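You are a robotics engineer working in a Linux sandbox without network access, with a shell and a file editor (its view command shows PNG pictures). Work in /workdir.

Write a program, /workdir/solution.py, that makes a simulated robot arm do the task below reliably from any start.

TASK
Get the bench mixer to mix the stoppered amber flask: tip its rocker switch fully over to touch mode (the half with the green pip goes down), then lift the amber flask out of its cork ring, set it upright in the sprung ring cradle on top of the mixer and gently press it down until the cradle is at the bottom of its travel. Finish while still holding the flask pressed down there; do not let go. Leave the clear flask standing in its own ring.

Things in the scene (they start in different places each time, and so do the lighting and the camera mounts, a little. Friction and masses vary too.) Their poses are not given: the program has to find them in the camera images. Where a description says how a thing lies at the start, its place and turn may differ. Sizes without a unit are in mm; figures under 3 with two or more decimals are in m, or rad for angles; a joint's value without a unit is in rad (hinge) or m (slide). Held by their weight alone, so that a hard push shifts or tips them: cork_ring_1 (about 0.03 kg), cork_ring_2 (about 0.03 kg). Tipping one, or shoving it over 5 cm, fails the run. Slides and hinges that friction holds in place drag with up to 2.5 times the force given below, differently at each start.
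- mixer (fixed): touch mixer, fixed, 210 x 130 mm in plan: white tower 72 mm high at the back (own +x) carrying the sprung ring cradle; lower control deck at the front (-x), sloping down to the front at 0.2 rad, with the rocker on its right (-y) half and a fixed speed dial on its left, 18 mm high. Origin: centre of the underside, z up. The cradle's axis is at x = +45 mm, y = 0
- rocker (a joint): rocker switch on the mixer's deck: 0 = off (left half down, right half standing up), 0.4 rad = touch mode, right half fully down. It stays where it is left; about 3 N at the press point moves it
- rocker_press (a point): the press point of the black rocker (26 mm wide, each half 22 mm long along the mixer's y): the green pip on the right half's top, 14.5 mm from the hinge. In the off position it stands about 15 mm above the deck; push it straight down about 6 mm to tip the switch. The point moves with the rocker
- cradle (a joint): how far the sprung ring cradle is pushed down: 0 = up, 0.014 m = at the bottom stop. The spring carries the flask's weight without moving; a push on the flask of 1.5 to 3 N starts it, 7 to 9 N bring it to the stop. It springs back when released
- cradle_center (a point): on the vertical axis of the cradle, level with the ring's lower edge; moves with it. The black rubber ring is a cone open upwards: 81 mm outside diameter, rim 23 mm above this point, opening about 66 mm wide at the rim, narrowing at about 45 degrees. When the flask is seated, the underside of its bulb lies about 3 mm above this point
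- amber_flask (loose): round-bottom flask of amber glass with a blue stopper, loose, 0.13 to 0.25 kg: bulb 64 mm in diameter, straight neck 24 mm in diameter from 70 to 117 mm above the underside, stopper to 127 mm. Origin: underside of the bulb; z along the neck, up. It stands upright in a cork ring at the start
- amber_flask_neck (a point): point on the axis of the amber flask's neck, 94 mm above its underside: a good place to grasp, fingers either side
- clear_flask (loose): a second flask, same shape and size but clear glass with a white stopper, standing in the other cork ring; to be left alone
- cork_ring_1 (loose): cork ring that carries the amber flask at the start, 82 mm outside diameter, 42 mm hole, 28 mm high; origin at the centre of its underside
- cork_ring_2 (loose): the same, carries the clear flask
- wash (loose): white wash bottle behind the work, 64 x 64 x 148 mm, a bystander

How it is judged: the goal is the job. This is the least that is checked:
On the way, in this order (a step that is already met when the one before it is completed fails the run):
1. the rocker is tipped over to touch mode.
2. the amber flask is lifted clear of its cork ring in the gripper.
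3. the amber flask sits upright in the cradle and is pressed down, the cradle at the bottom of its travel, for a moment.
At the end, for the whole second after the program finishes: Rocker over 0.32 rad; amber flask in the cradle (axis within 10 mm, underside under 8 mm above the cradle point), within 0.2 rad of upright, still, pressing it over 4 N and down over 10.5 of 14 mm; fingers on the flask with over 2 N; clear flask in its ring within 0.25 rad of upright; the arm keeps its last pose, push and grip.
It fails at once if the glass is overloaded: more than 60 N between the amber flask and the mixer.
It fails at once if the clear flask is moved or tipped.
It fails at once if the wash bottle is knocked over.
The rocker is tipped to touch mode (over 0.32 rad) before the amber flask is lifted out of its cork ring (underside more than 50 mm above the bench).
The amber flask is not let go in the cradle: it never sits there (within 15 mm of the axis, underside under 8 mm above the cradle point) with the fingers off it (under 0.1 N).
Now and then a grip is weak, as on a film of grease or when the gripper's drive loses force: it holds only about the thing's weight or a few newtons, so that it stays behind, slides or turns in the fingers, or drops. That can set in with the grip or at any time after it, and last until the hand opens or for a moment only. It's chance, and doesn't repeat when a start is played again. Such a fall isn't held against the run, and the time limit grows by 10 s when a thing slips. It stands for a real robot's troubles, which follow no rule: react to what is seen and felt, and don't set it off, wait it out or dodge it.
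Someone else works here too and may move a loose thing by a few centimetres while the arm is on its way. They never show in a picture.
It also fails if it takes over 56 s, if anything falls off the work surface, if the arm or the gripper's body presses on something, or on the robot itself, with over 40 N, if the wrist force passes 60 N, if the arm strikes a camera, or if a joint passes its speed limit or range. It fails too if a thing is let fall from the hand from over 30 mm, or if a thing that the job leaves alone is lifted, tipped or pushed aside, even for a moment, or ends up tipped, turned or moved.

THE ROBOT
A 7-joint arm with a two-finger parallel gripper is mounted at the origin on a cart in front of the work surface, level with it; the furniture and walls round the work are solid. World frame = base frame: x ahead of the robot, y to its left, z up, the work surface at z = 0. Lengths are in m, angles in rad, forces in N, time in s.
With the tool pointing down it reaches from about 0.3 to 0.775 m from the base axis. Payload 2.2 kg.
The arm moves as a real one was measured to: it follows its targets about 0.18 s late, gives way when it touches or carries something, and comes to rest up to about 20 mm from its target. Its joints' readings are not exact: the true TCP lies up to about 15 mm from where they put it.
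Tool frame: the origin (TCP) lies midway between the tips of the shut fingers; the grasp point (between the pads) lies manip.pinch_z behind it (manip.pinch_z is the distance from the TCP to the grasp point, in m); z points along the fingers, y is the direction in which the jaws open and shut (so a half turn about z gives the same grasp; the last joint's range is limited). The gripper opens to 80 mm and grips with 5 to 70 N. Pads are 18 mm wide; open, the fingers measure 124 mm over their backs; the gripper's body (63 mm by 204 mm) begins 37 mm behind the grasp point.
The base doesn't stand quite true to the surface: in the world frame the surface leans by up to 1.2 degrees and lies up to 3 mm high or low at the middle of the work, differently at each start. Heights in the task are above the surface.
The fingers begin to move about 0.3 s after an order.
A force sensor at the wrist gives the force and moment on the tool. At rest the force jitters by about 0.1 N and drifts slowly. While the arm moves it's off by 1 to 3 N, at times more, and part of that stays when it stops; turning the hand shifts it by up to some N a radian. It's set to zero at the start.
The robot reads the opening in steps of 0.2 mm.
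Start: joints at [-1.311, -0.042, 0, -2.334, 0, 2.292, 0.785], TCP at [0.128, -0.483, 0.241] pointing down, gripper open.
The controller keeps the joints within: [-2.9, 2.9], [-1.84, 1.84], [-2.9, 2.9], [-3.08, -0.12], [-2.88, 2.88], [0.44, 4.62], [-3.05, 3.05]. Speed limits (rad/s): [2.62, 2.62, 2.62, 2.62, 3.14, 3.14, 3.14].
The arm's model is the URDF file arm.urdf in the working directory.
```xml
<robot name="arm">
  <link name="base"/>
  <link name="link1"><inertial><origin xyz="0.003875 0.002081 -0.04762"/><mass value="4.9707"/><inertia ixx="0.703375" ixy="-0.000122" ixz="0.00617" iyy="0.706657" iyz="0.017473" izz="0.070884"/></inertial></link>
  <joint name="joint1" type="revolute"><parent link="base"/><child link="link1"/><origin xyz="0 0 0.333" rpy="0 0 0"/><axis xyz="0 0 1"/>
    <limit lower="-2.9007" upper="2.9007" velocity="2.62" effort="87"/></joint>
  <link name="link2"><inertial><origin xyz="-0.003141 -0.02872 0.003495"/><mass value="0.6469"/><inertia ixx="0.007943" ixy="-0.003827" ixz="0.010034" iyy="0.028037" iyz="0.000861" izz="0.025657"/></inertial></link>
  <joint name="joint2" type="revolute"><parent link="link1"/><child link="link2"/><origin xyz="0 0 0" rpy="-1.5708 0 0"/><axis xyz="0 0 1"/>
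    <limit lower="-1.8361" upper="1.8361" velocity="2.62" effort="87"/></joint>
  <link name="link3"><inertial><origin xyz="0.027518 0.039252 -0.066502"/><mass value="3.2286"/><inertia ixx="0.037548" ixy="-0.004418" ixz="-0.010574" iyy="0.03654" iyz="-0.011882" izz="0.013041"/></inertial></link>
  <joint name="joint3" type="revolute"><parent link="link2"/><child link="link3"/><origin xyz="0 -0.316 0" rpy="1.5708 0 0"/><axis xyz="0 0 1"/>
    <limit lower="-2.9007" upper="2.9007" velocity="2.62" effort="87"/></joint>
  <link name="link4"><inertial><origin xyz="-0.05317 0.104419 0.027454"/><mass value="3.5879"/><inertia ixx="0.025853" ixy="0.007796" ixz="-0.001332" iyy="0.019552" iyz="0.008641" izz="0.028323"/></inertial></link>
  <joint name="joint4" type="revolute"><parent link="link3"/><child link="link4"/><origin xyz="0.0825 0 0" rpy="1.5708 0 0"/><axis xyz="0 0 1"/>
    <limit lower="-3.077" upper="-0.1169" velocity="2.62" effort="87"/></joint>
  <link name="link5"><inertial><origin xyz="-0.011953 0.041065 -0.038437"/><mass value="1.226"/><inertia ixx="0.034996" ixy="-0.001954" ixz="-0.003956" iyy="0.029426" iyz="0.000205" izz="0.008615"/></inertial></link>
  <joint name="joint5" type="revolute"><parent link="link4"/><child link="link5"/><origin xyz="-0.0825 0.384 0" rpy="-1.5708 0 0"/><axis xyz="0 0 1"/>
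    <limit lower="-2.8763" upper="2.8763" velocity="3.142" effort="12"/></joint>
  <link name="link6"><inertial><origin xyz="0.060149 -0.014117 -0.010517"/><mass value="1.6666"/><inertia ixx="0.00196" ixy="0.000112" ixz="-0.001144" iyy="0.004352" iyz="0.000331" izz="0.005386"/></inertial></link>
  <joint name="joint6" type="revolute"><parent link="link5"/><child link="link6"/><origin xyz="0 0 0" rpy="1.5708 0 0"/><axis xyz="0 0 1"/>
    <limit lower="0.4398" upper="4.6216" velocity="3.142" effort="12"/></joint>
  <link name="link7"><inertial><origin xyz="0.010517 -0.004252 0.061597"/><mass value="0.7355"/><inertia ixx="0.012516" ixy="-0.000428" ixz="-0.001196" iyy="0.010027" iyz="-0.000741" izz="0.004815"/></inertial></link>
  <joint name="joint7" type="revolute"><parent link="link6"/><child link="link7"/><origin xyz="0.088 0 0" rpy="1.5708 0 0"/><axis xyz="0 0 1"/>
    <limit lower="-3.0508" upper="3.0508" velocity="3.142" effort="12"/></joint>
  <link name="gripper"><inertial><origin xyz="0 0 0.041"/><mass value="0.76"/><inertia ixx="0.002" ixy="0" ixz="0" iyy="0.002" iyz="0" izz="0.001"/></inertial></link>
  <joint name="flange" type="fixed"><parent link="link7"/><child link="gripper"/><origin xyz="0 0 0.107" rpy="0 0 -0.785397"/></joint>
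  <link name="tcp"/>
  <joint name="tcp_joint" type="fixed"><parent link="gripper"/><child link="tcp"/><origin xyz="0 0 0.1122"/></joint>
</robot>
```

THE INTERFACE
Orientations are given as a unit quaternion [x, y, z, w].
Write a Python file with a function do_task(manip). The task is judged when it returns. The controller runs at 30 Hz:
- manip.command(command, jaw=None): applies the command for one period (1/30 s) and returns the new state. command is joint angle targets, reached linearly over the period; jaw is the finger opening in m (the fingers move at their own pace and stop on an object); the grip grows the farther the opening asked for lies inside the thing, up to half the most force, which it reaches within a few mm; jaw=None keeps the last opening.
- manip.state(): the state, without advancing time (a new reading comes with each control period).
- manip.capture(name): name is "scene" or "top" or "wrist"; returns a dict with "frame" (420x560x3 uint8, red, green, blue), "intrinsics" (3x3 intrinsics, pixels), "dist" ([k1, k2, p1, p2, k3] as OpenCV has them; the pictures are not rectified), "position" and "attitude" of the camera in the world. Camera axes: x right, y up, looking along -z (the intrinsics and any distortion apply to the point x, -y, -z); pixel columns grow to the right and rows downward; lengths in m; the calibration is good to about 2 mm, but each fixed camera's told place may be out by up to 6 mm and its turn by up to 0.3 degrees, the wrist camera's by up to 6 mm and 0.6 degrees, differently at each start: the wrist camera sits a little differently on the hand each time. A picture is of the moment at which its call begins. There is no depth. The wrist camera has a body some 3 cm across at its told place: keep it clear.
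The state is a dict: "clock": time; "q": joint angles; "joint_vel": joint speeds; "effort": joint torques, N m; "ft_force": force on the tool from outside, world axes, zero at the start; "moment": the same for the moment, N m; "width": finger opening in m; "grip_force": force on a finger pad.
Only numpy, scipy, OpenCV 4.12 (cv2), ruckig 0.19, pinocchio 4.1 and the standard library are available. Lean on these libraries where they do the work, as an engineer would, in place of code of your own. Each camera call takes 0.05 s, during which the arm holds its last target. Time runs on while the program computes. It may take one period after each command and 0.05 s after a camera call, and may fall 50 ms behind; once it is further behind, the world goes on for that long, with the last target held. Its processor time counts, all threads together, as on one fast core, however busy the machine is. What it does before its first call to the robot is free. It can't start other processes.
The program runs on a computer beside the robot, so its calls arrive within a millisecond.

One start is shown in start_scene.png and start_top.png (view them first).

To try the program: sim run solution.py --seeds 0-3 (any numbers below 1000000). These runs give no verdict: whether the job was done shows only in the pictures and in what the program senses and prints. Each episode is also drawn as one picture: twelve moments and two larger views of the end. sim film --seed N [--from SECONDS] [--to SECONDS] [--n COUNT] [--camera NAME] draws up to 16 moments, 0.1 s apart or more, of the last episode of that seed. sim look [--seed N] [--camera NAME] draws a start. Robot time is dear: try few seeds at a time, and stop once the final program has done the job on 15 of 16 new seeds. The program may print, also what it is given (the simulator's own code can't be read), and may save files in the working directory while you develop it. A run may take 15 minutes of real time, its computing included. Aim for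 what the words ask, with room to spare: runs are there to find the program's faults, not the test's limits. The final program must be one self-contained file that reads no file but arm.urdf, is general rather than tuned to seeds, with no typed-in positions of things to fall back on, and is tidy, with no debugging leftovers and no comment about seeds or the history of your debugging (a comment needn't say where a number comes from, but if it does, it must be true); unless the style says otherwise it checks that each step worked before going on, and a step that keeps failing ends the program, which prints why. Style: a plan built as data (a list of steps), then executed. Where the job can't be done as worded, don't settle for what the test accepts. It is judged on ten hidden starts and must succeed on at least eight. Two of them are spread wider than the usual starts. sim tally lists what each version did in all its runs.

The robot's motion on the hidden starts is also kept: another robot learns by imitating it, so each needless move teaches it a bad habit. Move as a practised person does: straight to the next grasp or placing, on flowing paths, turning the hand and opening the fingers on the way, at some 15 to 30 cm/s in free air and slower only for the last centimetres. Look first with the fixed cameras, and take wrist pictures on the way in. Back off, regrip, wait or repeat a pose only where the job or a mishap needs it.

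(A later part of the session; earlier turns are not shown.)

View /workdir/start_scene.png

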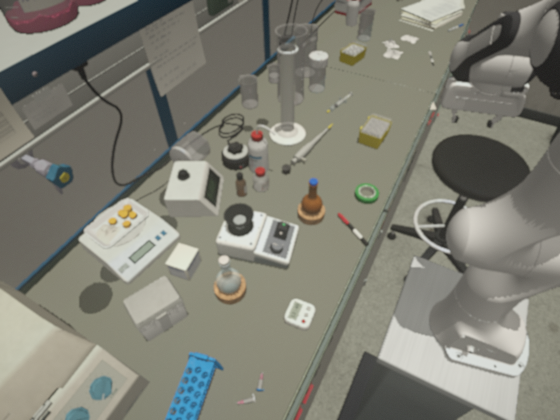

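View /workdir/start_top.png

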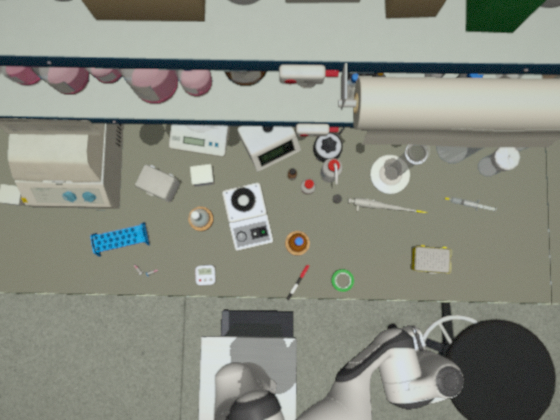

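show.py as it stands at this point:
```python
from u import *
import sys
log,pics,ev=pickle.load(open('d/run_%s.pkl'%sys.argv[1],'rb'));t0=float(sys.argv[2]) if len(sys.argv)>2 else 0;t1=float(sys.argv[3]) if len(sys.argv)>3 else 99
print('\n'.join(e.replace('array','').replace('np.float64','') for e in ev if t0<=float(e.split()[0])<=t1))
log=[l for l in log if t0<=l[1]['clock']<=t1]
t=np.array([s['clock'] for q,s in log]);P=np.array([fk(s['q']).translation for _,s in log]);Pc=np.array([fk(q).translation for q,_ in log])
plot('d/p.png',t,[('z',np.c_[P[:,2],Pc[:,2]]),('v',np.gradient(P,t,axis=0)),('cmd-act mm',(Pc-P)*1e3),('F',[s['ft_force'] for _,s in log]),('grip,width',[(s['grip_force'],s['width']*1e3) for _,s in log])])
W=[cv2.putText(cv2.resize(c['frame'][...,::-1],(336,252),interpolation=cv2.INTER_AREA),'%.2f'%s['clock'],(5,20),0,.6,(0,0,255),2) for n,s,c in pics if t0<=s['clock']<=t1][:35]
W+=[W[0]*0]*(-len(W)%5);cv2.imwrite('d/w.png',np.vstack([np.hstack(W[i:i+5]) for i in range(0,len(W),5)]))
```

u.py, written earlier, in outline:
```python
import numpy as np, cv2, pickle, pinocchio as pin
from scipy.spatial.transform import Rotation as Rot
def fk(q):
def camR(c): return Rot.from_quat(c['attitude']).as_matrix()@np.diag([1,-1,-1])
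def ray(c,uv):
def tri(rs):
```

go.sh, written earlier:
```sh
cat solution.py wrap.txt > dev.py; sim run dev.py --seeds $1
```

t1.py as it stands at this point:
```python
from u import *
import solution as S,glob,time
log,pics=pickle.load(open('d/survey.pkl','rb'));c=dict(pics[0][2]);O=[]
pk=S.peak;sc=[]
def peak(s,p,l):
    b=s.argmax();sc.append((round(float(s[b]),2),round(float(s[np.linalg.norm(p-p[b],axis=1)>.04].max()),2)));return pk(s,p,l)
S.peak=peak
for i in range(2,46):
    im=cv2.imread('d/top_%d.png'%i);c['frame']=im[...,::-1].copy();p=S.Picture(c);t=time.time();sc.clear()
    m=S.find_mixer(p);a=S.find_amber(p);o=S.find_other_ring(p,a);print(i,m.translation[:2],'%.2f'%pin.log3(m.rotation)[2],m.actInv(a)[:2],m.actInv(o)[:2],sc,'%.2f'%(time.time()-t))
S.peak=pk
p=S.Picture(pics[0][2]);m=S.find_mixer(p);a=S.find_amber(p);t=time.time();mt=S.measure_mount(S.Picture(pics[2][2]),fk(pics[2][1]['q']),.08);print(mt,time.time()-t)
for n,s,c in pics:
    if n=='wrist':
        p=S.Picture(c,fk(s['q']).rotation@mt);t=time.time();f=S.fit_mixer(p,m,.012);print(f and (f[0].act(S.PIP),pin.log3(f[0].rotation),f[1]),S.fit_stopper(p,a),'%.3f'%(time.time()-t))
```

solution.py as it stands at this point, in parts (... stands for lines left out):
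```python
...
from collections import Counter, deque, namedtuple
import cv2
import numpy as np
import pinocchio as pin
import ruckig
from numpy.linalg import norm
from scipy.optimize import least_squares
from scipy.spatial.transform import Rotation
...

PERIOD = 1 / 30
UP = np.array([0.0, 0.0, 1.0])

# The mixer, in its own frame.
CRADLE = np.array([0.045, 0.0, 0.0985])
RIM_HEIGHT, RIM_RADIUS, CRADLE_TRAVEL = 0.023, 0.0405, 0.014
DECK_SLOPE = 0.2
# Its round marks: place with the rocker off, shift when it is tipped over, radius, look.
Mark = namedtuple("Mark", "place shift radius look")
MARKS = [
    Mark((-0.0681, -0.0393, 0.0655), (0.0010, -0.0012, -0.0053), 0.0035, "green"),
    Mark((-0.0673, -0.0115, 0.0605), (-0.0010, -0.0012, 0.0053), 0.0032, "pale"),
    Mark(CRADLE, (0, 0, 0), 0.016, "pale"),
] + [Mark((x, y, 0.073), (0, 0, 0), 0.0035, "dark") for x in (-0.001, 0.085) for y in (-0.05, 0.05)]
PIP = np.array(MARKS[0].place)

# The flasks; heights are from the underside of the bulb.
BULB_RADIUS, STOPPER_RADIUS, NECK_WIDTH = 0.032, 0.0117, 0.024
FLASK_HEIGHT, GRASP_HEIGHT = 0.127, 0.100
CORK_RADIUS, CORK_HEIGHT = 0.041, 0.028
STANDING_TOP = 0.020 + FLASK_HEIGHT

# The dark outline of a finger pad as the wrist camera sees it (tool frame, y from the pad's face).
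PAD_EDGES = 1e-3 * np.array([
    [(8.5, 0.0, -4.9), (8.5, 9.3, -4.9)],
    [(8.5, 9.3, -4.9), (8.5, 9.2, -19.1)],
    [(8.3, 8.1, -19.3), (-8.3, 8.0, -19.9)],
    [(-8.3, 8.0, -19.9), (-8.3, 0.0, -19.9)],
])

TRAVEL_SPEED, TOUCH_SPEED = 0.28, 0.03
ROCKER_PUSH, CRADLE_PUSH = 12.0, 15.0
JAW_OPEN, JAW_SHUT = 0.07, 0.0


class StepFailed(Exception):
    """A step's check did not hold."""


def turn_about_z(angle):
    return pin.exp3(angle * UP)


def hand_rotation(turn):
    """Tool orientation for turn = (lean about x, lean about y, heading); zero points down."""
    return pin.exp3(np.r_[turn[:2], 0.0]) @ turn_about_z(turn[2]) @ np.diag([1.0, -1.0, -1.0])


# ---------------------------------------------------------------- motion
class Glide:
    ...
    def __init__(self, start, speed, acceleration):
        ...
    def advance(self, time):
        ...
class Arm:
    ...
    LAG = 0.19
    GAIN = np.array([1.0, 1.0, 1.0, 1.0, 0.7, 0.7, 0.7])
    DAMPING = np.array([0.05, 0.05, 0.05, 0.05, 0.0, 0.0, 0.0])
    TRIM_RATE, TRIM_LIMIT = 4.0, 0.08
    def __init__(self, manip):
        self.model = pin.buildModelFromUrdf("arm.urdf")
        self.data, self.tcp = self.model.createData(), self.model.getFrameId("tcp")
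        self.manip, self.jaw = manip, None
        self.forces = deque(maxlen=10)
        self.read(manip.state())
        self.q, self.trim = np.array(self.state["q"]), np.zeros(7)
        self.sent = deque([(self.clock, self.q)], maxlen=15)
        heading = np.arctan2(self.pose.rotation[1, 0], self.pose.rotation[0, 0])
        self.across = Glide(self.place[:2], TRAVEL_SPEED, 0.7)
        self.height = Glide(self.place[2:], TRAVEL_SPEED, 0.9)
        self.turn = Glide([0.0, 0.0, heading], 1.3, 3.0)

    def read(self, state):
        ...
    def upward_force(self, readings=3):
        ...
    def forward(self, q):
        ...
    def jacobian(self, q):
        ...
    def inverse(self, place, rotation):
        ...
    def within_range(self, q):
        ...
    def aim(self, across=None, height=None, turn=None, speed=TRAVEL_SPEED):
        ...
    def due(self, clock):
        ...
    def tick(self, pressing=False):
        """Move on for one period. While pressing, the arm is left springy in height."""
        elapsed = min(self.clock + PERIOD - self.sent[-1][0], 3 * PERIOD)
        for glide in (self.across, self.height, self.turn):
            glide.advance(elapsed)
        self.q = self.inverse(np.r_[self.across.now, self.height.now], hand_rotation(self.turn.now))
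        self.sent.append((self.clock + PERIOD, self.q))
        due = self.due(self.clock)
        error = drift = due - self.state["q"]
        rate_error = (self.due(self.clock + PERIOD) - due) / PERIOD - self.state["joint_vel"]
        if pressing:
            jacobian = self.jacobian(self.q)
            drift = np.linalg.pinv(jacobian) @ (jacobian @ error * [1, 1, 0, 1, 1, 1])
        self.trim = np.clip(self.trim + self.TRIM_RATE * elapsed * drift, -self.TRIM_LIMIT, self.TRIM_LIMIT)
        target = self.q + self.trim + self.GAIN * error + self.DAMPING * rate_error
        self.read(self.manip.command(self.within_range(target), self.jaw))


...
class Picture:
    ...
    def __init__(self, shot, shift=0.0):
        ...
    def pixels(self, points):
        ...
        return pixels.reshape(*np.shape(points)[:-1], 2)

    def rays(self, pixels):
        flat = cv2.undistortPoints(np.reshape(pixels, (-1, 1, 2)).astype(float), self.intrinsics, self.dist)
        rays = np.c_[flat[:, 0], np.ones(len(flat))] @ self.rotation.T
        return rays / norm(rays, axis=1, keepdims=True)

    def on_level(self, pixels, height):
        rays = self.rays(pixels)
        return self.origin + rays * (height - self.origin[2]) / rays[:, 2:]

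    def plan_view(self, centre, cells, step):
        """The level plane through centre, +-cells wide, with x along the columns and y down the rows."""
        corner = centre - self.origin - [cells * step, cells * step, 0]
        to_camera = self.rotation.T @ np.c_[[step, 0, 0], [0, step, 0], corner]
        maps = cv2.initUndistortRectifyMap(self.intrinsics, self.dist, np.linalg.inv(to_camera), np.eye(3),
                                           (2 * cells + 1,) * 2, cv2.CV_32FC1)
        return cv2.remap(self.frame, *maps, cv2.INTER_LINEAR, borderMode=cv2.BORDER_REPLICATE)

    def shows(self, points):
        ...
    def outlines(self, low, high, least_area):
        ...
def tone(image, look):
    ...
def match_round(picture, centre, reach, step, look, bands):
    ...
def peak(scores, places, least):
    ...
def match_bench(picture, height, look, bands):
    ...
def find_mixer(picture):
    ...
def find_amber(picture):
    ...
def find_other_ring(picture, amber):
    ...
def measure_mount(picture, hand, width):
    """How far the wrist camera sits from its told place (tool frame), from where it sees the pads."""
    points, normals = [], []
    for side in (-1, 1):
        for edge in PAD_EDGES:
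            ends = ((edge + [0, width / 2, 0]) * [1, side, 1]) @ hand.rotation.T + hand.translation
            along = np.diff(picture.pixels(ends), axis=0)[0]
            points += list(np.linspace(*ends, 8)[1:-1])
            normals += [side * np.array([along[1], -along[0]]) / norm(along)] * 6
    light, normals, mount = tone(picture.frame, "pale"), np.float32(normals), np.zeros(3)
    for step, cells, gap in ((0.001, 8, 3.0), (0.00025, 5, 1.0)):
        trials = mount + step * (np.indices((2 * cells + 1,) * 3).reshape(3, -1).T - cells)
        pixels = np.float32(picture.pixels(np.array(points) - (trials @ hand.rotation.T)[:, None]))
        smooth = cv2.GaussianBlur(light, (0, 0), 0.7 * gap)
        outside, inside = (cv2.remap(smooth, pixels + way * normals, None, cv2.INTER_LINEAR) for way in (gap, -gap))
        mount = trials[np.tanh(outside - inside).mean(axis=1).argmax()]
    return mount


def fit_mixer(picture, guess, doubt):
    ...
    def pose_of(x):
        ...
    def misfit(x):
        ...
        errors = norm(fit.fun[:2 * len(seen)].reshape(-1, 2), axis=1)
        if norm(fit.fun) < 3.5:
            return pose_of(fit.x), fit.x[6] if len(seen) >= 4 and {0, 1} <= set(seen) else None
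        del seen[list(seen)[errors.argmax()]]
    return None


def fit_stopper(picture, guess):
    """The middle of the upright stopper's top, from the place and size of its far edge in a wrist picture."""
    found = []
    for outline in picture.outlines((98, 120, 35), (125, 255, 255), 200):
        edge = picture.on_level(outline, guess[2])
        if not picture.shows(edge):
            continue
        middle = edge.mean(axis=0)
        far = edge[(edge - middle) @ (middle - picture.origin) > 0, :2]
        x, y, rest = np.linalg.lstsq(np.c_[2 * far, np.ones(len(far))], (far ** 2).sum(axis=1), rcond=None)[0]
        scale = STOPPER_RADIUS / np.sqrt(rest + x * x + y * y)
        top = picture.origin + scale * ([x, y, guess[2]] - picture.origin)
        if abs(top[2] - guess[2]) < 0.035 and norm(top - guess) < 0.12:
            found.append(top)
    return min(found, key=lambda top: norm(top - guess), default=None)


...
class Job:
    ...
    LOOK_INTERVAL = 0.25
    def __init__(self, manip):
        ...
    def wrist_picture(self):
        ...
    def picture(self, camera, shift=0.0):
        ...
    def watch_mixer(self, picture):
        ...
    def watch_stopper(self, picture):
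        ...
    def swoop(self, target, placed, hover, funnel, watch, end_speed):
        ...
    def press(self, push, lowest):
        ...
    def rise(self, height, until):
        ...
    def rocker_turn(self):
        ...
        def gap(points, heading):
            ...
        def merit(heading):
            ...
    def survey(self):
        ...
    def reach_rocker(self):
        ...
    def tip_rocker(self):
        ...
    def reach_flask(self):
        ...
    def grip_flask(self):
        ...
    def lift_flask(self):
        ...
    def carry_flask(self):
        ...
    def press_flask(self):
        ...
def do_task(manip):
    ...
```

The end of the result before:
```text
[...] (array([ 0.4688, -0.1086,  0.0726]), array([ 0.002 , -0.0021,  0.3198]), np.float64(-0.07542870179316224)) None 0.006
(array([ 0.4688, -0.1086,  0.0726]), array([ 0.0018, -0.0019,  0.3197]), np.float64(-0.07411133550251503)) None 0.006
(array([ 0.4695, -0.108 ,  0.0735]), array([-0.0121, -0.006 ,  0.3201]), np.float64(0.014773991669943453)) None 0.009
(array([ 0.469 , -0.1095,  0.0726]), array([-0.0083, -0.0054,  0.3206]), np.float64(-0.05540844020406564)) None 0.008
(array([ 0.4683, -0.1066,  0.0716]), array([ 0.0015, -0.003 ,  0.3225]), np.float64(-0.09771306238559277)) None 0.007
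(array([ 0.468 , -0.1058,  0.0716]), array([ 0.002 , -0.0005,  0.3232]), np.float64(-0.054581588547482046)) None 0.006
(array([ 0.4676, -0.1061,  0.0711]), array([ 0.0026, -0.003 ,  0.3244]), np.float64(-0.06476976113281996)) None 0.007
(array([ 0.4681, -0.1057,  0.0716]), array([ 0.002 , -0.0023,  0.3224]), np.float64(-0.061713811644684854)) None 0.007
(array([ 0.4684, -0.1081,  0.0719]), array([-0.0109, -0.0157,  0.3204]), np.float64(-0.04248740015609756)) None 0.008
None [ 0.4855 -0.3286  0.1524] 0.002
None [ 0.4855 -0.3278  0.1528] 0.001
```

```bash
cd /workdir; sed -i 's/else 0.012)/else 0.015)/' solution.py; sh go.sh 4-5
```

```text
seed 4: stopped at 9.72 s: the program stopped with an error, or used up its computing time (9.72 s, 0.26 s of it while the program computed)
  peaks (forces smoothed over 0.04 s; joint_speed as a share of its limit): {'wrist_N': 12.79, 'joint_speed': 0.44}
  printed:
    Traceback (most recent call last):
      File "/workdir/dev.py", line 530, in do_task
        try: _real(r)
             ~~~~~^^^
      File "/workdir/dev.py", line 498, in do_task
        step()
        ~~~~^^
      File "/workdir/dev.py", line 491, in press_flask
        self.press(CRADLE_PUSH, self.mixer.act(CRADLE)[2] + self.hang - 0.03)
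        ~~~~~~~~~~^^^^^^^^^^^^^^^^^^^^^^^^^^^^^^^^^^^^^^^^^^^^^^^^^^^^^^^^^^^
      File "/workdir/dev.py", line 417, in press
        raise StepFailed("no firm stop was felt")
    program.StepFailed: no firm stop was felt
    log 69074 reach_rocker@0.1 tip_rocker@3.2 reach_flask@4.8 grip_flask@7.3 lift_flask@8.2
seed 5: stopped at 8.50 s: the program stopped with an error, or used up its computing time (8.5 s, 0.2 s of it while the program computed)
  peaks (forces smoothed over 0.04 s; joint_speed as a share of its limit): {'wrist_N': 15.89, 'joint_speed': 0.46}
  printed:
    Traceback (most recent call last):
      File "/workdir/dev.py", line 530, in do_task
        try: _real(r)
             ~~~~~^^^
      File "/workdir/dev.py", line 498, in do_task
        step()
        ~~~~^^
      File "/workdir/dev.py", line 491, in press_flask
        self.press(CRADLE_PUSH, self.mixer.act(CRADLE)[2] + self.hang - 0.03)
        ~~~~~~~~~~^^^^^^^^^^^^^^^^^^^^^^^^^^^^^^^^^^^^^^^^^^^^^^^^^^^^^^^^^^^
      File "/workdir/dev.py", line 417, in press
        raise StepFailed("no firm stop was felt")
    program.StepFailed: no firm stop was felt
    log 19128 reach_rocker@0.1 tip_rocker@3.1 reach_flask@4.8 grip_flask@6.0 lift_flask@6.9
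seed 4 drawn, picture: /workdir/pics/film_5_4.png
seed 5 drawn, picture: /workdir/pics/film_5_5.png
2 run
```

```bash
cd /workdir; python3 show.py 69074; python3 show.py 19128
```

View /workdir/d/p.png

View /workdir/d/w.png

```text
0.05 find_mixer (([ 0.4594, -0.0822,  0.0655]), ([ 0.579 , -0.0772,  0.0985]), ([ 0.    , -0.    , -0.2927])) 13ms
0.05 find_amber [0.3658 0.2746 0.147 ] 12ms
0.10 find_other_ring [ 0.4606 -0.3452  0.028 ] 8ms
0.36 measure_mount [-0.0018  0.     -0.005 ] 159ms
0.36 == reach_rocker [ 0.128  -0.4814  0.2395] [-0.0577 -0.1915 -0.2927]
1.64 fit_mixer None 0ms
1.93 fit_mixer (([ 0.4701, -0.0914,  0.0736]), ([ 0.5893, -0.0843,  0.1077]), ([-0.0048, -0.0097, -0.2763]), None) 3ms
2.21 fit_mixer (([ 0.4723, -0.0903,  0.0752]), ([ 0.5917, -0.0837,  0.1088]), ([-0.0069, -0.0071, -0.2809]), (0.03727797374693356)) 4ms
2.49 fit_mixer (([ 0.4733, -0.0902,  0.0755]), ([ 0.5927, -0.0837,  0.1092]), ([-0.0035, -0.0068, -0.2813]), (0.0005290290823639526)) 3ms
2.77 fit_mixer (([ 0.4733, -0.089 ,  0.075 ]), ([ 0.5926, -0.0824,  0.109 ]), ([-0.0002, -0.0083, -0.28  ]), (-0.037548267985228125)) 5ms
3.06 fit_mixer (([ 0.4727, -0.0878,  0.0752]), ([ 0.5921, -0.0811,  0.1089]), ([ 0.0002, -0.0065, -0.2788]), None) 2ms
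3.16 == tip_rocker [ 0.4768 -0.093   0.0815] [-0.0577 -0.1915 -0.2927]
4.81 fit_mixer None 0ms
4.81 == reach_flask [ 0.4767 -0.0898  0.0854] [ 0.      0.     -0.2927]
5.72 fit_stopper None 0ms
6.01 fit_stopper None 0ms
6.29 fit_stopper None 1ms
6.58 fit_stopper [0.3777 0.2747 0.154 ] 1ms
6.86 fit_stopper [0.3771 0.2751 0.1523] 2ms
7.14 fit_stopper [0.3777 0.2747 0.1541] 1ms
7.28 == grip_flask [0.3775 0.2746 0.1394] [ 0.      0.     -0.2927]
8.16 == lift_flask [0.3777 0.275  0.1183] [ 0.      0.     -0.2927]
8.62 end
0.05 find_mixer (([ 0.4489, -0.0576,  0.0655]), ([ 0.5668, -0.0363,  0.0985]), ([ 0.    , -0.    , -0.1554])) 9ms
0.05 find_amber [ 0.486  -0.1785  0.147 ] 11ms
0.05 find_other_ring [0.518  0.1897 0.028 ] 7ms
0.30 measure_mount [-0.0045 -0.0013 -0.003 ] 155ms
0.30 == reach_rocker [ 0.128  -0.4814  0.2395] [-0.031  -0.1976 -0.4554]
1.65 fit_mixer None 1ms
1.93 fit_mixer (([ 0.4571, -0.0669,  0.0702]), ([ 0.5744, -0.0443,  0.1042]), ([-0.0042, -0.0098, -0.1459]), None) 5ms
2.18 fit_mixer (([ 0.4582, -0.0658,  0.0726]), ([ 0.5752, -0.0433,  0.1079]), ([-0.0049, -0.0215, -0.1473]), (-0.056130024184085754)) 4ms
2.47 fit_mixer (([ 0.4593, -0.0643,  0.0719]), ([ 0.5762, -0.0419,  0.1073]), ([-0.0029, -0.022 , -0.1474]), (-0.06502172603693569)) 5ms
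2.75 fit_mixer (([ 0.459 , -0.0625,  0.0711]), ([ 0.5757, -0.04  ,  0.1073]), ([-0.0008, -0.0273, -0.1461]), (-0.060042610204355605)) 6ms
3.03 fit_mixer None 0ms
3.13 == tip_rocker [ 0.4622 -0.0666  0.0803] [-0.031  -0.1976 -0.4554]
4.75 fit_mixer None 0ms
4.75 == reach_flask [ 0.4611 -0.066   0.0816] [ 0.      0.     -0.4554]
5.03 fit_stopper None 0ms
5.32 fit_stopper [ 0.4948 -0.1881  0.1506] 1ms
5.60 fit_stopper [ 0.4936 -0.1889  0.1487] 0ms
5.88 fit_stopper [ 0.4935 -0.189   0.1493] 0ms
6.05 == grip_flask [ 0.4947 -0.1877  0.1396] [ 0.      0.     -0.4554]
6.93 == lift_flask [ 0.4927 -0.1887  0.1122] [ 0.      0.     -0.4554]
7.40 end
```

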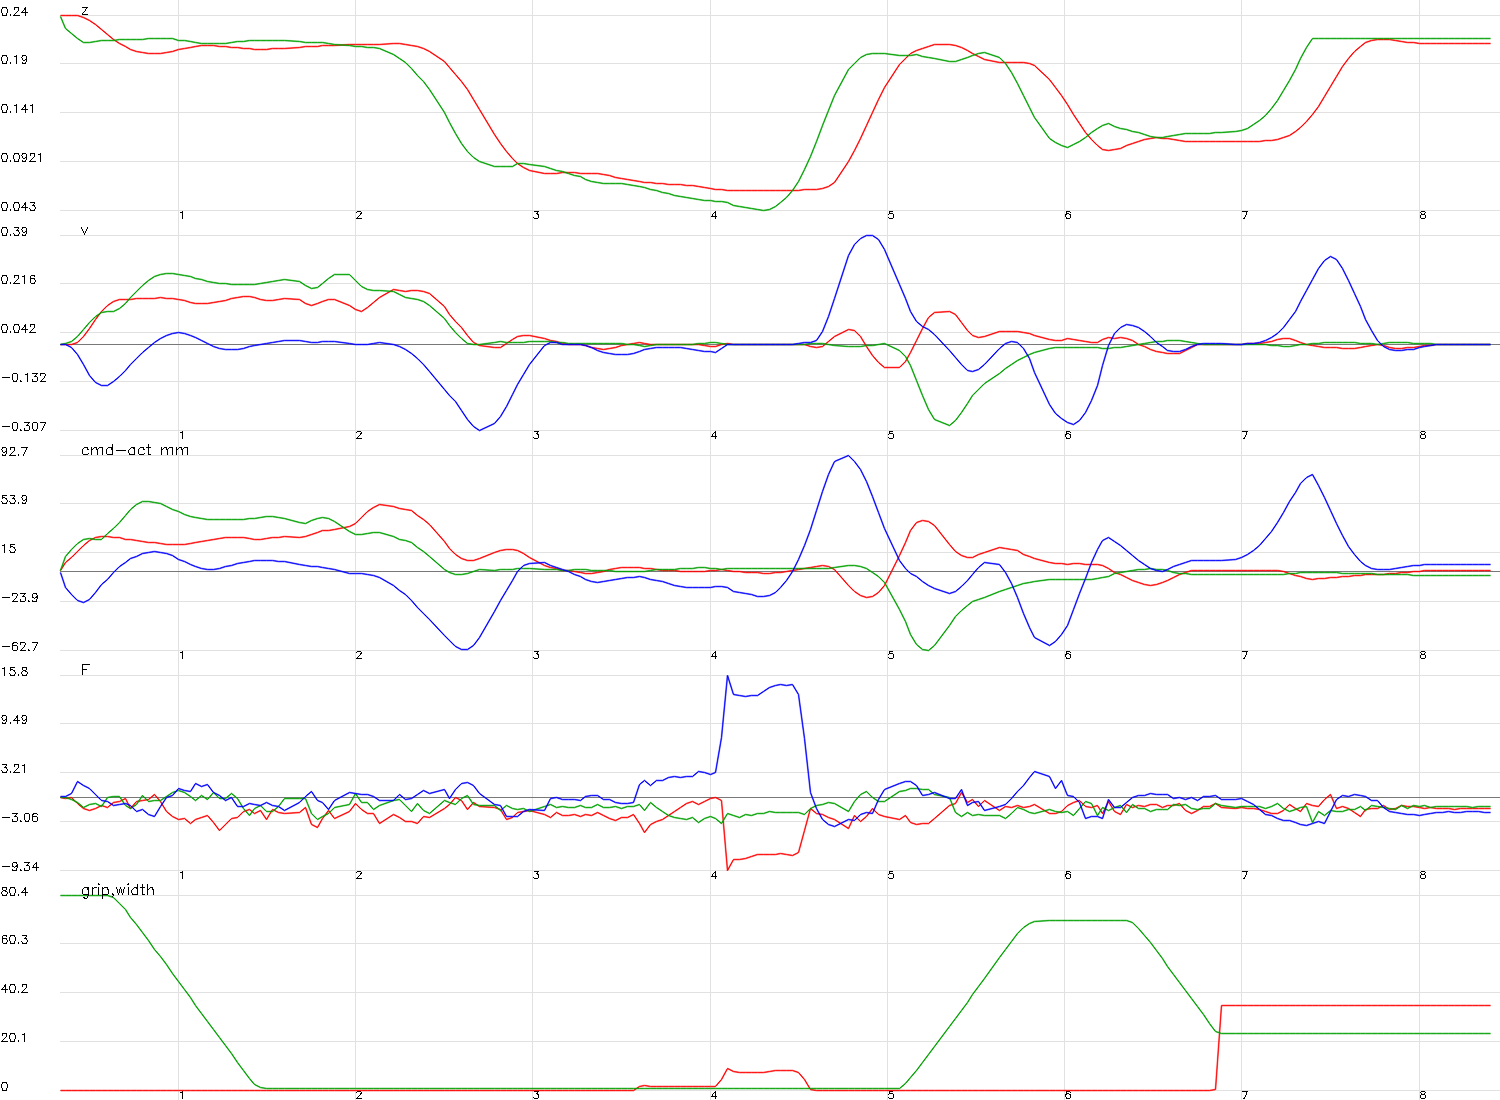

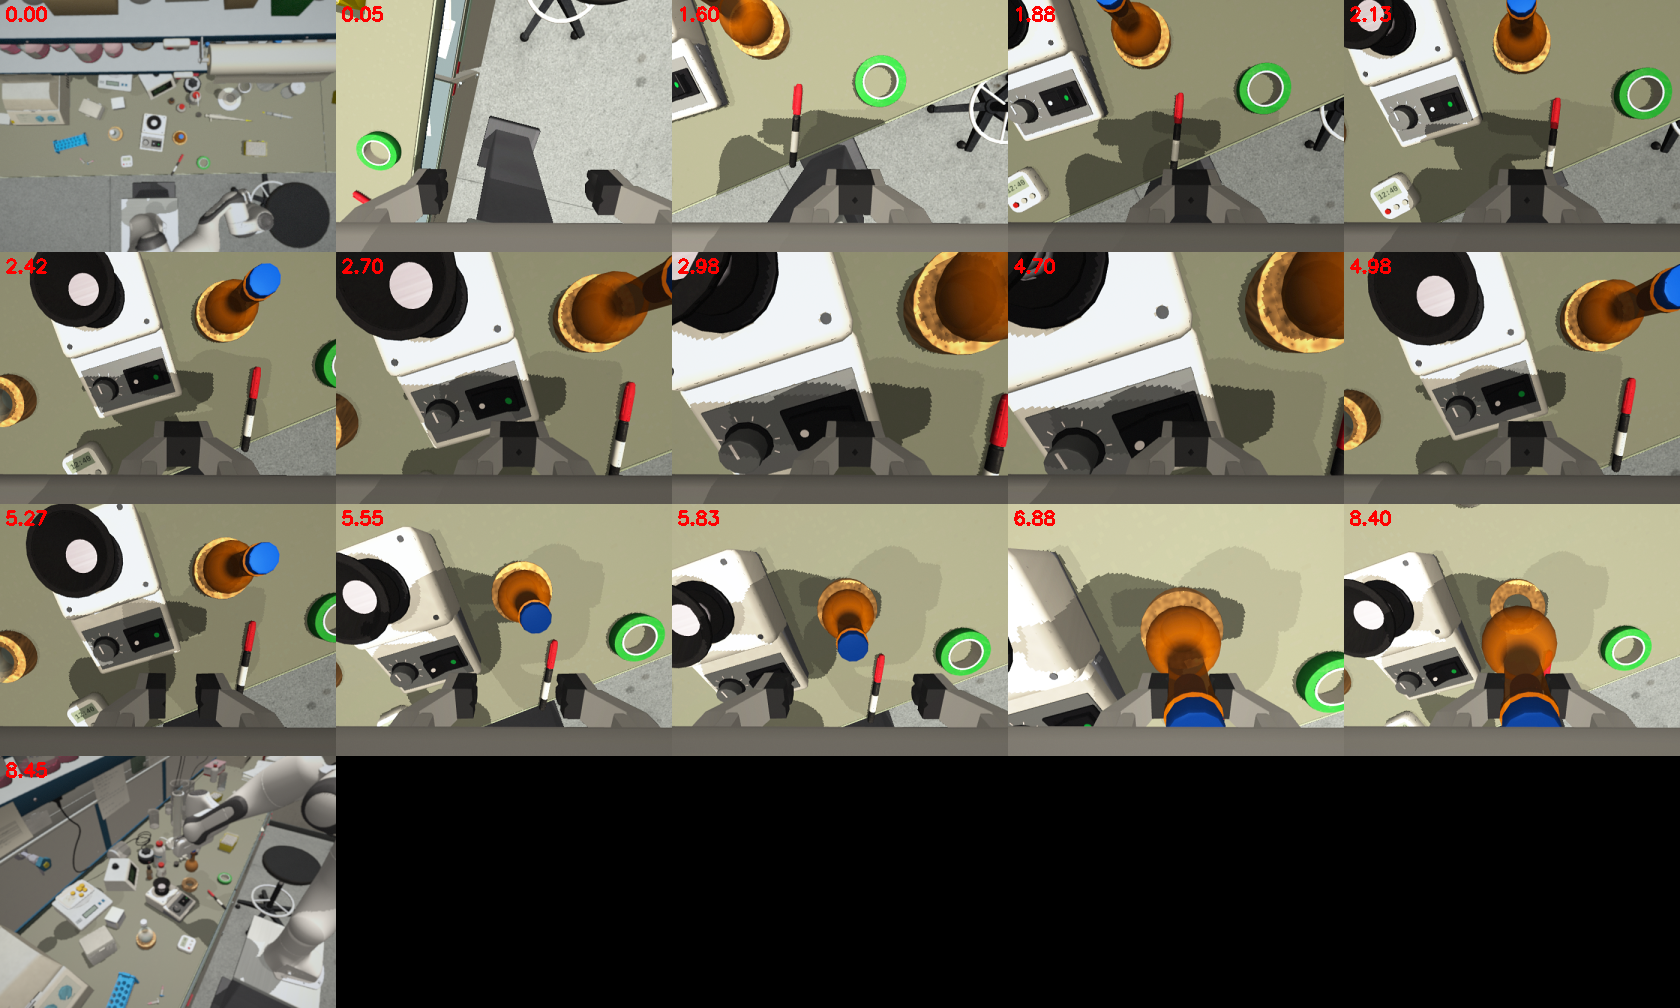

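```bash
cd /workdir; python3 - <<'E'
from u import *
import glob
L=[pickle.load(open(f,'rb'))[0] for f in glob.glob('d/run*')]
for j in range(7):
    A=[];b=[]
    for log in L:
        t=np.array([s['clock'] for _,s in log]);v=np.array([s['joint_vel'][j] for _,s in log]);e=np.array([(q-s['q'])[j] for q,s in log]);a=np.gradient(v,t);m=abs(v)>.02
        A.append(np.c_[v,a,np.sign(v),v*0+1][m]);b.append(e[m])
    print(j,np.linalg.lstsq(np.vstack(A),np.hstack(b),rcond=None)[0])
s=open('solution.py').read()
s=s[:s.index('def fit_stopper')]+'''def fit_stopper(picture, guess, axis):
    """The middle of the stopper's top, from the place and size of its far edge in a wrist picture."""
    plane = pin.exp3(lean_of(axis))[:, :2]
    found = []
    for outline in picture.outlines((98, 120, 35), (125, 255, 255), 200):
        rays = picture.rays(outline)
        if not picture.shows(picture.origin + rays):
            continue
        edge = (rays @ plane) / -(rays @ axis)[:, None]
        far = edge[(edge - edge.mean(axis=0)) @ edge.mean(axis=0) > 0]
        *middle, rest = np.linalg.lstsq(np.c_[2 * far, np.ones(len(far))], (far ** 2).sum(axis=1), rcond=None)[0]
        top = picture.origin + (plane @ middle - axis) * STOPPER_RADIUS / np.sqrt(rest + norm(middle) ** 2)
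        if abs(top[2] - guess[2]) < 0.04 and norm(top - guess) < 0.12:
            found.append(top)
    return min(found, key=lambda top: norm(top - guess), default=None)


def fit_bulb(picture, plausible):
    """The centre of the amber bulb: the plausible ball whose outline fits the most edge points."""
    outlines = picture.outlines((4, 172, 25), (20, 255, 255), 1000)
    if not outlines:
        return None
    rays = picture.rays(max(outlines, key=cv2.contourArea))

    def centres(cones):
        """Rays that graze a ball meet ray . cone = 1."""
        return picture.origin + cones * BULB_RADIUS / np.sqrt(abs((cones ** 2).sum(axis=-1, keepdims=True) - 1) + 1e-9)

    cones = np.linalg.pinv(np.random.default_rng(0).choice(rays, (200, 3))).sum(axis=2)
    sizes = np.maximum(norm(cones, axis=1), 1)
    misses = np.arccos(np.clip(rays @ cones.T / sizes, -1, 1)) - np.arccos(1 / sizes)
    grazing = (abs(misses) * picture.intrinsics[0, 0] < 1.2) & plausible(centres(cones))
    best = grazing[:, grazing.sum(axis=0).argmax()]
    if best.sum() < 80:
        return None
    return centres(np.linalg.pinv(rays[best]).sum(axis=1))


# ---------------------------------------------------------------- the job

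class Job:
    """What is known of the scene, and the steps that act on it."""

    LOOK_INTERVAL = 0.25

    def __init__(self, manip):
        self.arm, self.manip = Arm(manip), manip
        self.mount, self.camera, self.looked_at = None, None, -np.inf
        self.mixer, self.mixer_placed, self.rocker = None, False, None
        self.stopper, self.axis, self.stopper_placed = None, UP, False
        self.clear_flask = None
        self.bulb_in_hand, self.bulb_as_gripped, self.bulb_home = None, None, None

    # Looking

    def picture(self, camera, shift=0.0):
        picture = Picture(self.manip.capture(camera), shift)
        self.arm.read(self.manip.state())
        return picture

    def wrist_picture(self):
        self.looked_at = self.arm.clock
        return self.picture("wrist", self.arm.pose.rotation @ self.mount)

    def look_due(self, near=None):
        close = near is None or norm((self.arm.place - near)[:2]) < 0.16
        return close and self.arm.clock - self.looked_at > self.LOOK_INTERVAL

    def watch_mixer(self, picture):
        fit = fit_mixer(picture, self.mixer, 0.003 if self.mixer_placed else 0.015)
        if fit is not None:
            self.mixer, self.rocker = fit
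            self.mixer_placed = True

    def watch_flask(self, picture):
        top = fit_stopper(picture, self.stopper, self.axis)
        if top is None:
            return
        self.stopper, self.stopper_placed = top, True
        bulb = fit_bulb(picture, lambda centres: abs(norm(centres - top, axis=1) - BULB_TO_TOP) < 0.012)
        if bulb is not None:
            axis = (top - bulb) / norm(top - bulb)
            self.axis = axis if norm(lean_of(axis)) > 0.07 else UP

    def watch_held_flask(self, picture):
        pads = self.arm.pose.act(-self.manip.pinch_z * UP)
        bulb = fit_bulb(picture, lambda centres: norm(centres - pads, axis=1) < BULB_TO_TOP + 0.02)
        if bulb is not None:
            self.bulb_in_hand = self.arm.pose.actInv(bulb)

    def holding(self):
        return abs(self.arm.state["width"] - NECK_WIDTH) < 0.006

    def check_grip(self):
        if not self.holding():
            raise StepFailed("the flask is not between the fingers")
        if norm(self.bulb_in_hand - self.bulb_as_gripped) > 0.007:
            raise StepFailed("the flask slips in the fingers")
        if self.arm.state["grip_force"] < FIRM_GRIP:
            raise StepFailed("the grip is weak")

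    # Moving

    def rise(self, height, until, watch=lambda: None):
        """Head for height, handing over to the next move once the path has passed until."""
        self.arm.aim(height=height)
        while self.arm.height.now[0] < min(until, height - 0.001):
            watch()
            self.arm.tick()

    def swoop(self, target, hover, leeway, watch):
        """Cross at the hover height and curve down to target(), which watch() keeps up to date.

        leeway(height above the target) is how far to the side the hand may be while it descends.
        """
        arm, deadline = self.arm, self.arm.clock + 6
        while arm.clock < deadline:
            watch()
            goal = target()
            above, aside = arm.height.now[0] - goal[2], norm(arm.across.now - goal[:2])
            if abs(above) < 0.0015 and aside < 0.003:
                return
            arm.aim(goal, goal[2] if aside < leeway(max(above, 0)) else hover)
            arm.tick()
        raise StepFailed("the wrist camera does not show the place to go to")

    def press(self, push, touch, travel):
        """Sink until the push meets a firm stop; contact is expected at height touch, the stop within travel."""
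        arm, deadline = self.arm, self.arm.clock + 5
        free, heights = arm.upward_force(6), deque(maxlen=4)
        while arm.clock < deadline and arm.place[2] > touch - travel:
            if arm.place[2] > touch + 0.003 and arm.upward_force() < free + 4:
                free = arm.upward_force(6)
            lack = push - (arm.upward_force() - free)
            heights.append(arm.place[2])
            if lack < 1 and np.ptp(heights) < 0.0003:
                return
            speed = np.clip(0.003 * abs(lack), 0.002, TOUCH_SPEED)
            arm.aim(height=arm.height.now[0] - 0.01 * np.sign(lack), speed=speed)
            arm.tick(pressing=True)
        raise StepFailed("no firm stop was felt")

    def rocker_turn(self):
        """The hand's turn for the rocker: square to the deck, and clear of the cradle and the flasks."""
        lean = -DECK_SLOPE * self.mixer.rotation[:2, 1]
        facing = np.arctan2(self.mixer.rotation[1, 0], self.mixer.rotation[0, 0])
        rim = [self.mixer.act(CRADLE + turn_about_z(angle) @ [RIM_RADIUS, 0, RIM_HEIGHT])
               for angle in np.linspace(0, 2 * np.pi, 32)]
        necks = [np.r_[flask[:2], STANDING_TOP - down]
                 for flask in (self.stopper, self.clear_flask) for down in (0, 0.025, 0.05)]

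        def gap(points, heading):
            local = (points - self.mixer.act(PIP - ROCKER_TRAVEL * UP)) @ hand_rotation(np.r_[lean, heading])
            body = norm(np.maximum(abs(local - BODY_CENTRE) - BODY_HALF_SIZE, 0), axis=1)
            return min(body.min(), norm(local - self.camera, axis=1).min() - CAMERA_RADIUS)

        def merit(heading):
            return 2 * min(gap(rim, heading), 0.02) + min(gap(necks, heading), 0.06) - 0.01 * abs(heading - facing)

        return np.r_[lean, max(facing + np.linspace(-1.0, 1.0, 21), key=merit)]

    def hand_for_bulb(self, bulb):
        """Where the TCP has to be for the held flask's bulb to be centred there."""
        return bulb - hand_rotation(self.arm.turn.goal) @ self.bulb_in_hand

    def seat(self):
        """Where the TCP is when the held flask just sits in the raised cradle."""
        return self.hand_for_bulb(self.mixer.act(SEATED_BULB))

    def carrying_height(self):
        return self.seat()[2] + RIM_HEIGHT + 0.02

    # The steps

    def survey(self):
        for camera in ("top", "scene"):
            picture = self.picture(camera)
            mixer, stopper = find_mixer(picture), find_amber(picture)
            clear_flask = None if stopper is None else find_other_ring(picture, stopper)
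            if mixer is not None and clear_flask is not None:
                break
        else:
            raise StepFailed("the fixed cameras do not show the mixer and both flasks")
        self.mixer, self.stopper, self.clear_flask = mixer, stopper, clear_flask
        wrist = self.picture("wrist")
        self.mount = measure_mount(wrist, self.arm.pose, min(self.arm.state["width"], 0.08))
        self.camera = self.arm.pose.actInv(wrist.origin) + self.mount

    def reach_rocker(self):
        arm = self.arm

        def watch():
            pip = self.mixer.act(PIP)
            if self.look_due(pip) and arm.place[2] > pip[2] + 0.03:
                self.watch_mixer(self.wrist_picture())

        arm.jaw = JAW_SHUT
        arm.aim(turn=self.rocker_turn())
        self.swoop(lambda: self.mixer.act(ROCKER_TOUCH) + SLOW_ZONE * UP, max(arm.height.now[0], STANDING_TOP + 0.03),
                   lambda above: self.mixer_placed * (0.005 + 4 * above ** 2), watch)

    def tip_rocker(self):
        self.press(ROCKER_PUSH, self.mixer.act(ROCKER_TOUCH)[2], ROCKER_TRAVEL + 0.012)

    def leave_rocker(self):
        arm = self.arm
        arm.jaw = JAW_OPEN
        arm.aim(height=self.stopper[2] + FLASK_HOVER)
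        while arm.place[2] < self.mixer.act(PIP)[2] + 0.045:
            arm.tick()

    def confirm_rocker(self):
        self.leave_rocker()
        self.rocker = None
        for _ in range(4):
            self.watch_mixer(self.wrist_picture())
            if self.rocker is not None:
                break
            for _ in range(3):
                self.arm.tick()
        if self.rocker is None or self.rocker < 0.75:
            raise StepFailed("the rocker is not seen to be over")

    def reach_flask(self):
        arm, depth = self.arm, FLASK_HEIGHT - GRASP_HEIGHT + self.manip.pinch_z

        def watch():
            if self.look_due(self.stopper) and arm.place[2] > self.stopper[2] - 0.005:
                self.watch_flask(self.wrist_picture())
            if norm(lean_of(self.axis)) > 0.7:
                raise StepFailed("the flask leans too far to be gripped from above")
            arm.aim(turn=np.r_[lean_of(self.axis)[:2], arm.turn.goal[2]])

        self.swoop(lambda: self.stopper - depth * self.axis, self.stopper[2] + FLASK_HOVER,
                   lambda above: self.stopper_placed * (0.008 + 0.6 * max(above - depth, 0)), watch)

    def grip_flask(self):
        arm, deadline = self.arm, self.arm.clock + 1.5
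        arm.jaw = JAW_SHUT
        while not (self.holding() and arm.state["grip_force"] > FIRM_GRIP) and arm.clock < deadline:
            arm.tick()
        self.bulb_in_hand = (GRASP_HEIGHT - BULB_RADIUS - self.manip.pinch_z) * UP
        self.watch_held_flask(self.wrist_picture())
        self.bulb_as_gripped, self.bulb_home = self.bulb_in_hand, arm.pose.act(self.bulb_in_hand)
        self.check_grip()

    def carry_flask(self):
        arm = self.arm

        def watch():
            if self.look_due():
                picture = self.wrist_picture()
                self.watch_held_flask(picture)
                self.watch_mixer(picture)
            self.check_grip()

        self.rise(self.carrying_height(), arm.place[2] + CORK_HEIGHT, watch)
        arm.aim(turn=[0.0, 0.0, arm.turn.goal[2]])
        hover = self.carrying_height()
        room = norm((self.seat() - arm.place)[:2]) - RIM_RADIUS - BULB_RADIUS
        self.rise(hover, hover - np.clip(0.5 * room, 0.02, 0.08), watch)
        self.swoop(lambda: self.seat() + SLOW_ZONE * UP, hover, lambda above: 0.005 + 0.4 * above, watch)

    def press_flask(self):
        arm = self.arm
        self.press(CRADLE_PUSH, self.seat()[2], CRADLE_TRAVEL + 0.025)
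        self.watch_held_flask(self.wrist_picture())
        bulb = arm.pose.act(self.bulb_in_hand)
        offset = self.mixer.actInv(bulb) - SEATED_BULB
        lean = norm(lean_of(arm.pose.act(-self.manip.pinch_z * UP) - bulb))
        report = (f"cradle {-1e3 * offset[2]:.1f} mm down, flask {1e3 * norm(offset[:2]):.1f} mm off its axis, "
                  f"leaning {lean:.2f} rad, gripped with {arm.state['grip_force']:.0f} N")
        if (offset[2] > 0.004 - CRADLE_TRAVEL or norm(offset[:2]) > 0.007 or lean > 0.14
                or not self.holding() or arm.state["grip_force"] < 3):
            raise StepFailed(report)
        print(report)

    # The remedies

    def find_flask_again(self):
        hover = self.stopper[2] + FLASK_HOVER
        self.rise(hover, hover - 0.01)
        self.stopper_placed, self.axis = False, UP
        self.watch_flask(self.wrist_picture())
        if self.stopper_placed:
            return
        for camera in ("scene", "top"):
            stopper = find_amber(self.picture(camera))
            if stopper is not None:
                self.stopper = stopper
                return

    def free_hand(self):
        """Open the hand for a fresh grip, first standing the flask back in its cork ring if it is held."""
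        arm = self.arm
        if self.holding() and norm(arm.pose.act(self.bulb_in_hand) - self.bulb_home) > 0.005:
            away = norm((self.hand_for_bulb(self.bulb_home)[:2] - arm.across.now)) > 0.02
            hover = self.carrying_height() if away else arm.height.now[0]
            self.rise(hover, hover - 0.015)

            def watch():
                if self.look_due():
                    self.watch_held_flask(self.wrist_picture())
                if not self.holding():
                    raise StepFailed("dropped")
            try:
                self.swoop(lambda: self.hand_for_bulb(self.bulb_home) + SLOW_ZONE * UP, hover,
                           lambda above: 0.005 + 0.2 * above, watch)
                self.press(4.0, self.hand_for_bulb(self.bulb_home)[2], 0.008)
            except StepFailed:
                pass
        arm.jaw = JAW_OPEN
        arm.aim(arm.across.now, arm.height.now[0])
        while arm.state["width"] < NECK_WIDTH + 0.02:
            arm.tick()
        self.find_flask_again()


# Each step raises StepFailed if its check does not hold; its remedy then runs and the plan resumes as named.
Step = namedtuple("Step", "name action remedy resume")
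PLAN = [
    Step("survey", Job.survey, None, "survey"),
    Step("reach the rocker", Job.reach_rocker, None, "reach the rocker"),
    Step("tip the rocker", Job.tip_rocker, Job.leave_rocker, "reach the rocker"),
    Step("confirm touch mode", Job.confirm_rocker, None, "reach the rocker"),
    Step("reach the flask", Job.reach_flask, Job.find_flask_again, "reach the flask"),
    Step("grip the flask", Job.grip_flask, Job.free_hand, "reach the flask"),
    Step("carry the flask", Job.carry_flask, Job.free_hand, "reach the flask"),
    Step("press the flask down", Job.press_flask, Job.free_hand, "reach the flask"),
]
MOST_TRIES = 3


def do_task(manip):
    job, failures = Job(manip), Counter()
    names = [step.name for step in PLAN]
    index = 0
    while index < len(PLAN):
        step = PLAN[index]
        try:
            step.action(job)
            index += 1
        except StepFailed as reason:
            failures[step.name] += 1
            print(f"'{step.name}' failed: {reason}")
            if failures[step.name] == MOST_TRIES:
                print(f"Giving up after {MOST_TRIES} tries.")
                return
            if step.remedy:
                step.remedy(job)
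            index = names.index(step.resume)
    print("Done: holding the amber flask pressed down.")
'''
def rep(a,b):
    global s
    assert s.count(a)==1,a
    s=s.replace(a,b)
rep('DECK_SLOPE = 0.2\n','DECK_SLOPE, ROCKER_TRAVEL = 0.2, 0.006\n')
rep('PIP = np.array(MARKS[0].place)\n','''PIP = np.array(MARKS[0].place)
# The flat fingertips go a little outside the pip, clear of the half that rises, and meet the raised end first.
ROCKER_TOUCH = PIP + [0.0, -0.003, 0.005]
''')
rep('STANDING_TOP = 0.020 + FLASK_HEIGHT\n','''STANDING_TOP = 0.020 + FLASK_HEIGHT
BULB_TO_TOP = FLASK_HEIGHT - BULB_RADIUS
SEATED_BULB = CRADLE + (0.003 + BULB_RADIUS) * UP

# The gripper's body and the wrist camera, in the tool frame.
BODY_CENTRE, BODY_HALF_SIZE, CAMERA_RADIUS = (0.0, 0.0, -0.096), (0.032, 0.102, 0.05), 0.02''')
rep('ROCKER_PUSH, CRADLE_PUSH = 12.0, 15.0\nJAW_OPEN, JAW_SHUT = 0.07','SLOW_ZONE, FLASK_HOVER = 0.008, 0.055\nROCKER_PUSH, CRADLE_PUSH, FIRM_GRIP = 11.5, 15.0, 15.0\nJAW_OPEN, JAW_SHUT = 0.065')
rep('def hand_rotation','''def lean_of(axis):
    """The rotation vector that tips the vertical on to axis."""
    return pin.log3(pin.Quaternion.FromTwoVectors(UP, axis).matrix())


def hand_rotation''')
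a=s.index('    def on_level');s=s[:a]+s[s.index('    def plan_view'):]
rep('''        elapsed = min(self.clock + PERIOD - self.sent[-1][0], 3 * PERIOD)
''','''        if self.clock - self.sent[-1][0] > 2 * PERIOD:
            self.sent.append((self.clock, self.q))
        elapsed = self.clock + PERIOD - self.sent[-1][0]
''')
rep('TRAVEL_SPEED, 0.7)','TRAVEL_SPEED, 0.6)');rep('TRAVEL_SPEED, 0.9)','TRAVEL_SPEED, 0.6)')
rep('((0.001, 8, 3.0), (0.00025, 5, 1.0))','((0.0015, 5, 4.0), (0.0006, 3, 2.0), (0.0002, 3, 1.0))')
open('solution.py','w').write(s)
E
cat > t2.py <<'E'
from u import *
import solution as S,glob,time
log,pics=pickle.load(open('d/survey.pkl','rb'));c=dict(pics[2][2])
R=[]
for f in glob.glob('d/wr_*'):
    c['frame']=cv2.imread(f)[...,::-1].copy();R.append(S.measure_mount(S.Picture(c),fk(pics[2][1]['q']),.08)*1e3)
print(np.array(R).T)
for f in glob.glob('d/run*'):
    log,pics,ev=pickle.load(open(f,'rb'));mt=S.measure_mount(S.Picture(pics[1][2]),fk(pics[1][1]['q']),.08)
    for n,s,c in pics[-8:-1]:
        t=time.time();T=fk(s['q']);b=S.fit_bulb(S.Picture(c,T.rotation@mt),lambda c:c[:,2]>0);print(s['clock'],b,b is not None and T.actInv(b),time.time()-t)
E
python3 t2.py
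```

```text
0 [ 0.1698  0.0114  0.0122 -0.0018]
1 [ 0.1573  0.0268  0.0366 -0.005 ]
2 [-0.1333  0.0113  0.0147  0.0036]
3 [0.2439 0.0176 0.0061 0.0053]
4 [ 0.1481  0.009   0.0249 -0.0028]
5 [ 0.1379  0.0145  0.03   -0.0122]
6 [0.1709 0.0096 0.0317 0.001 ]
[[ 1.1 -0.7  2.1 -4.5 -1.1  2.3  0.8  3.  -1.7  0.2  2.1 -0.4 -4.3 -2.1 -2.8 -0.9  2.6  4.1 -0.4  3.  -2.8 -0.7  2.2  1.7  3.7 -4.9 -2.6 -1.3 -3.4  3.8]
 [ 3.2  1.9  3.8 -1.3 -0.2 -0.4  2.4  3.9  0.  -0.2 -1.3 -2.1  1.3  5.4  3.  -1.7 -0.6 -1.1 -2.6 -0.2  0.4 -3.2  1.3 -0.6  1.3  4.5  0.2 -0.2 -3.9 -0.4]
 [ 0.   1.1  0.5 -2.8  2.2  2.8  1.3 -3.  -4.9  4.9  0.9  1.5  3.6  3.4 -2.4  4.1  4.1 -1.7  2.6 -2.4  3.4 -2.1  3.2 -1.9  1.5 -2.4  1.3  2.   0.6 -0.6]]
5.9583 [0.3757 0.2739 0.0554] [-0.083  -0.1449  0.147 ] 0.0021512508392333984
6.2417 [0.3773 0.2749 0.0567] [-0.0402 -0.0812  0.1482] 0.001474142074584961
6.525 [0.3784 0.275  0.0575] [-0.0052 -0.0213  0.1465] 0.001226186752319336
6.8083 [0.3787 0.2752 0.0579] [ 0.0099 -0.0026  0.1406] 0.001188039779663086
7.0917 [0.3783 0.2751 0.0582] [ 0.0054 -0.0031  0.1279] 0.0011532306671142578
8.1083 [0.3769 0.2755 0.0592] [-0.0007 -0.0005  0.0591] 0.0012989044189453125
9.625 [0.374  0.2732 0.1567] [-0.0011 -0.0005  0.0599] 0.001283884048461914
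4.7 [ 0.4964 -0.1834  0.055 ] [0.0816 0.0904 0.0264] 0.002811431884765625
4.9833 [ 0.4968 -0.1855  0.0549] [0.0651 0.0957 0.1193] 0.0021834373474121094
5.2667 [ 0.4967 -0.188   0.0548] [0.0623 0.07   0.1597] 0.001728057861328125
5.55 [ 0.495  -0.1893  0.0536] [0.0281 0.017  0.1409] 0.0012111663818359375
5.8333 [ 0.4941 -0.1892  0.0523] [0.0059 0.0026 0.1362] 0.0011544227600097656
6.8833 [ 0.4936 -0.1878  0.0535] [ 0.0008 -0.0012  0.0586] 0.0012750625610351562
8.4 [ 0.4907 -0.1865  0.1514] [ 0.0005 -0.0012  0.059 ] 0.0013759136199951172
```

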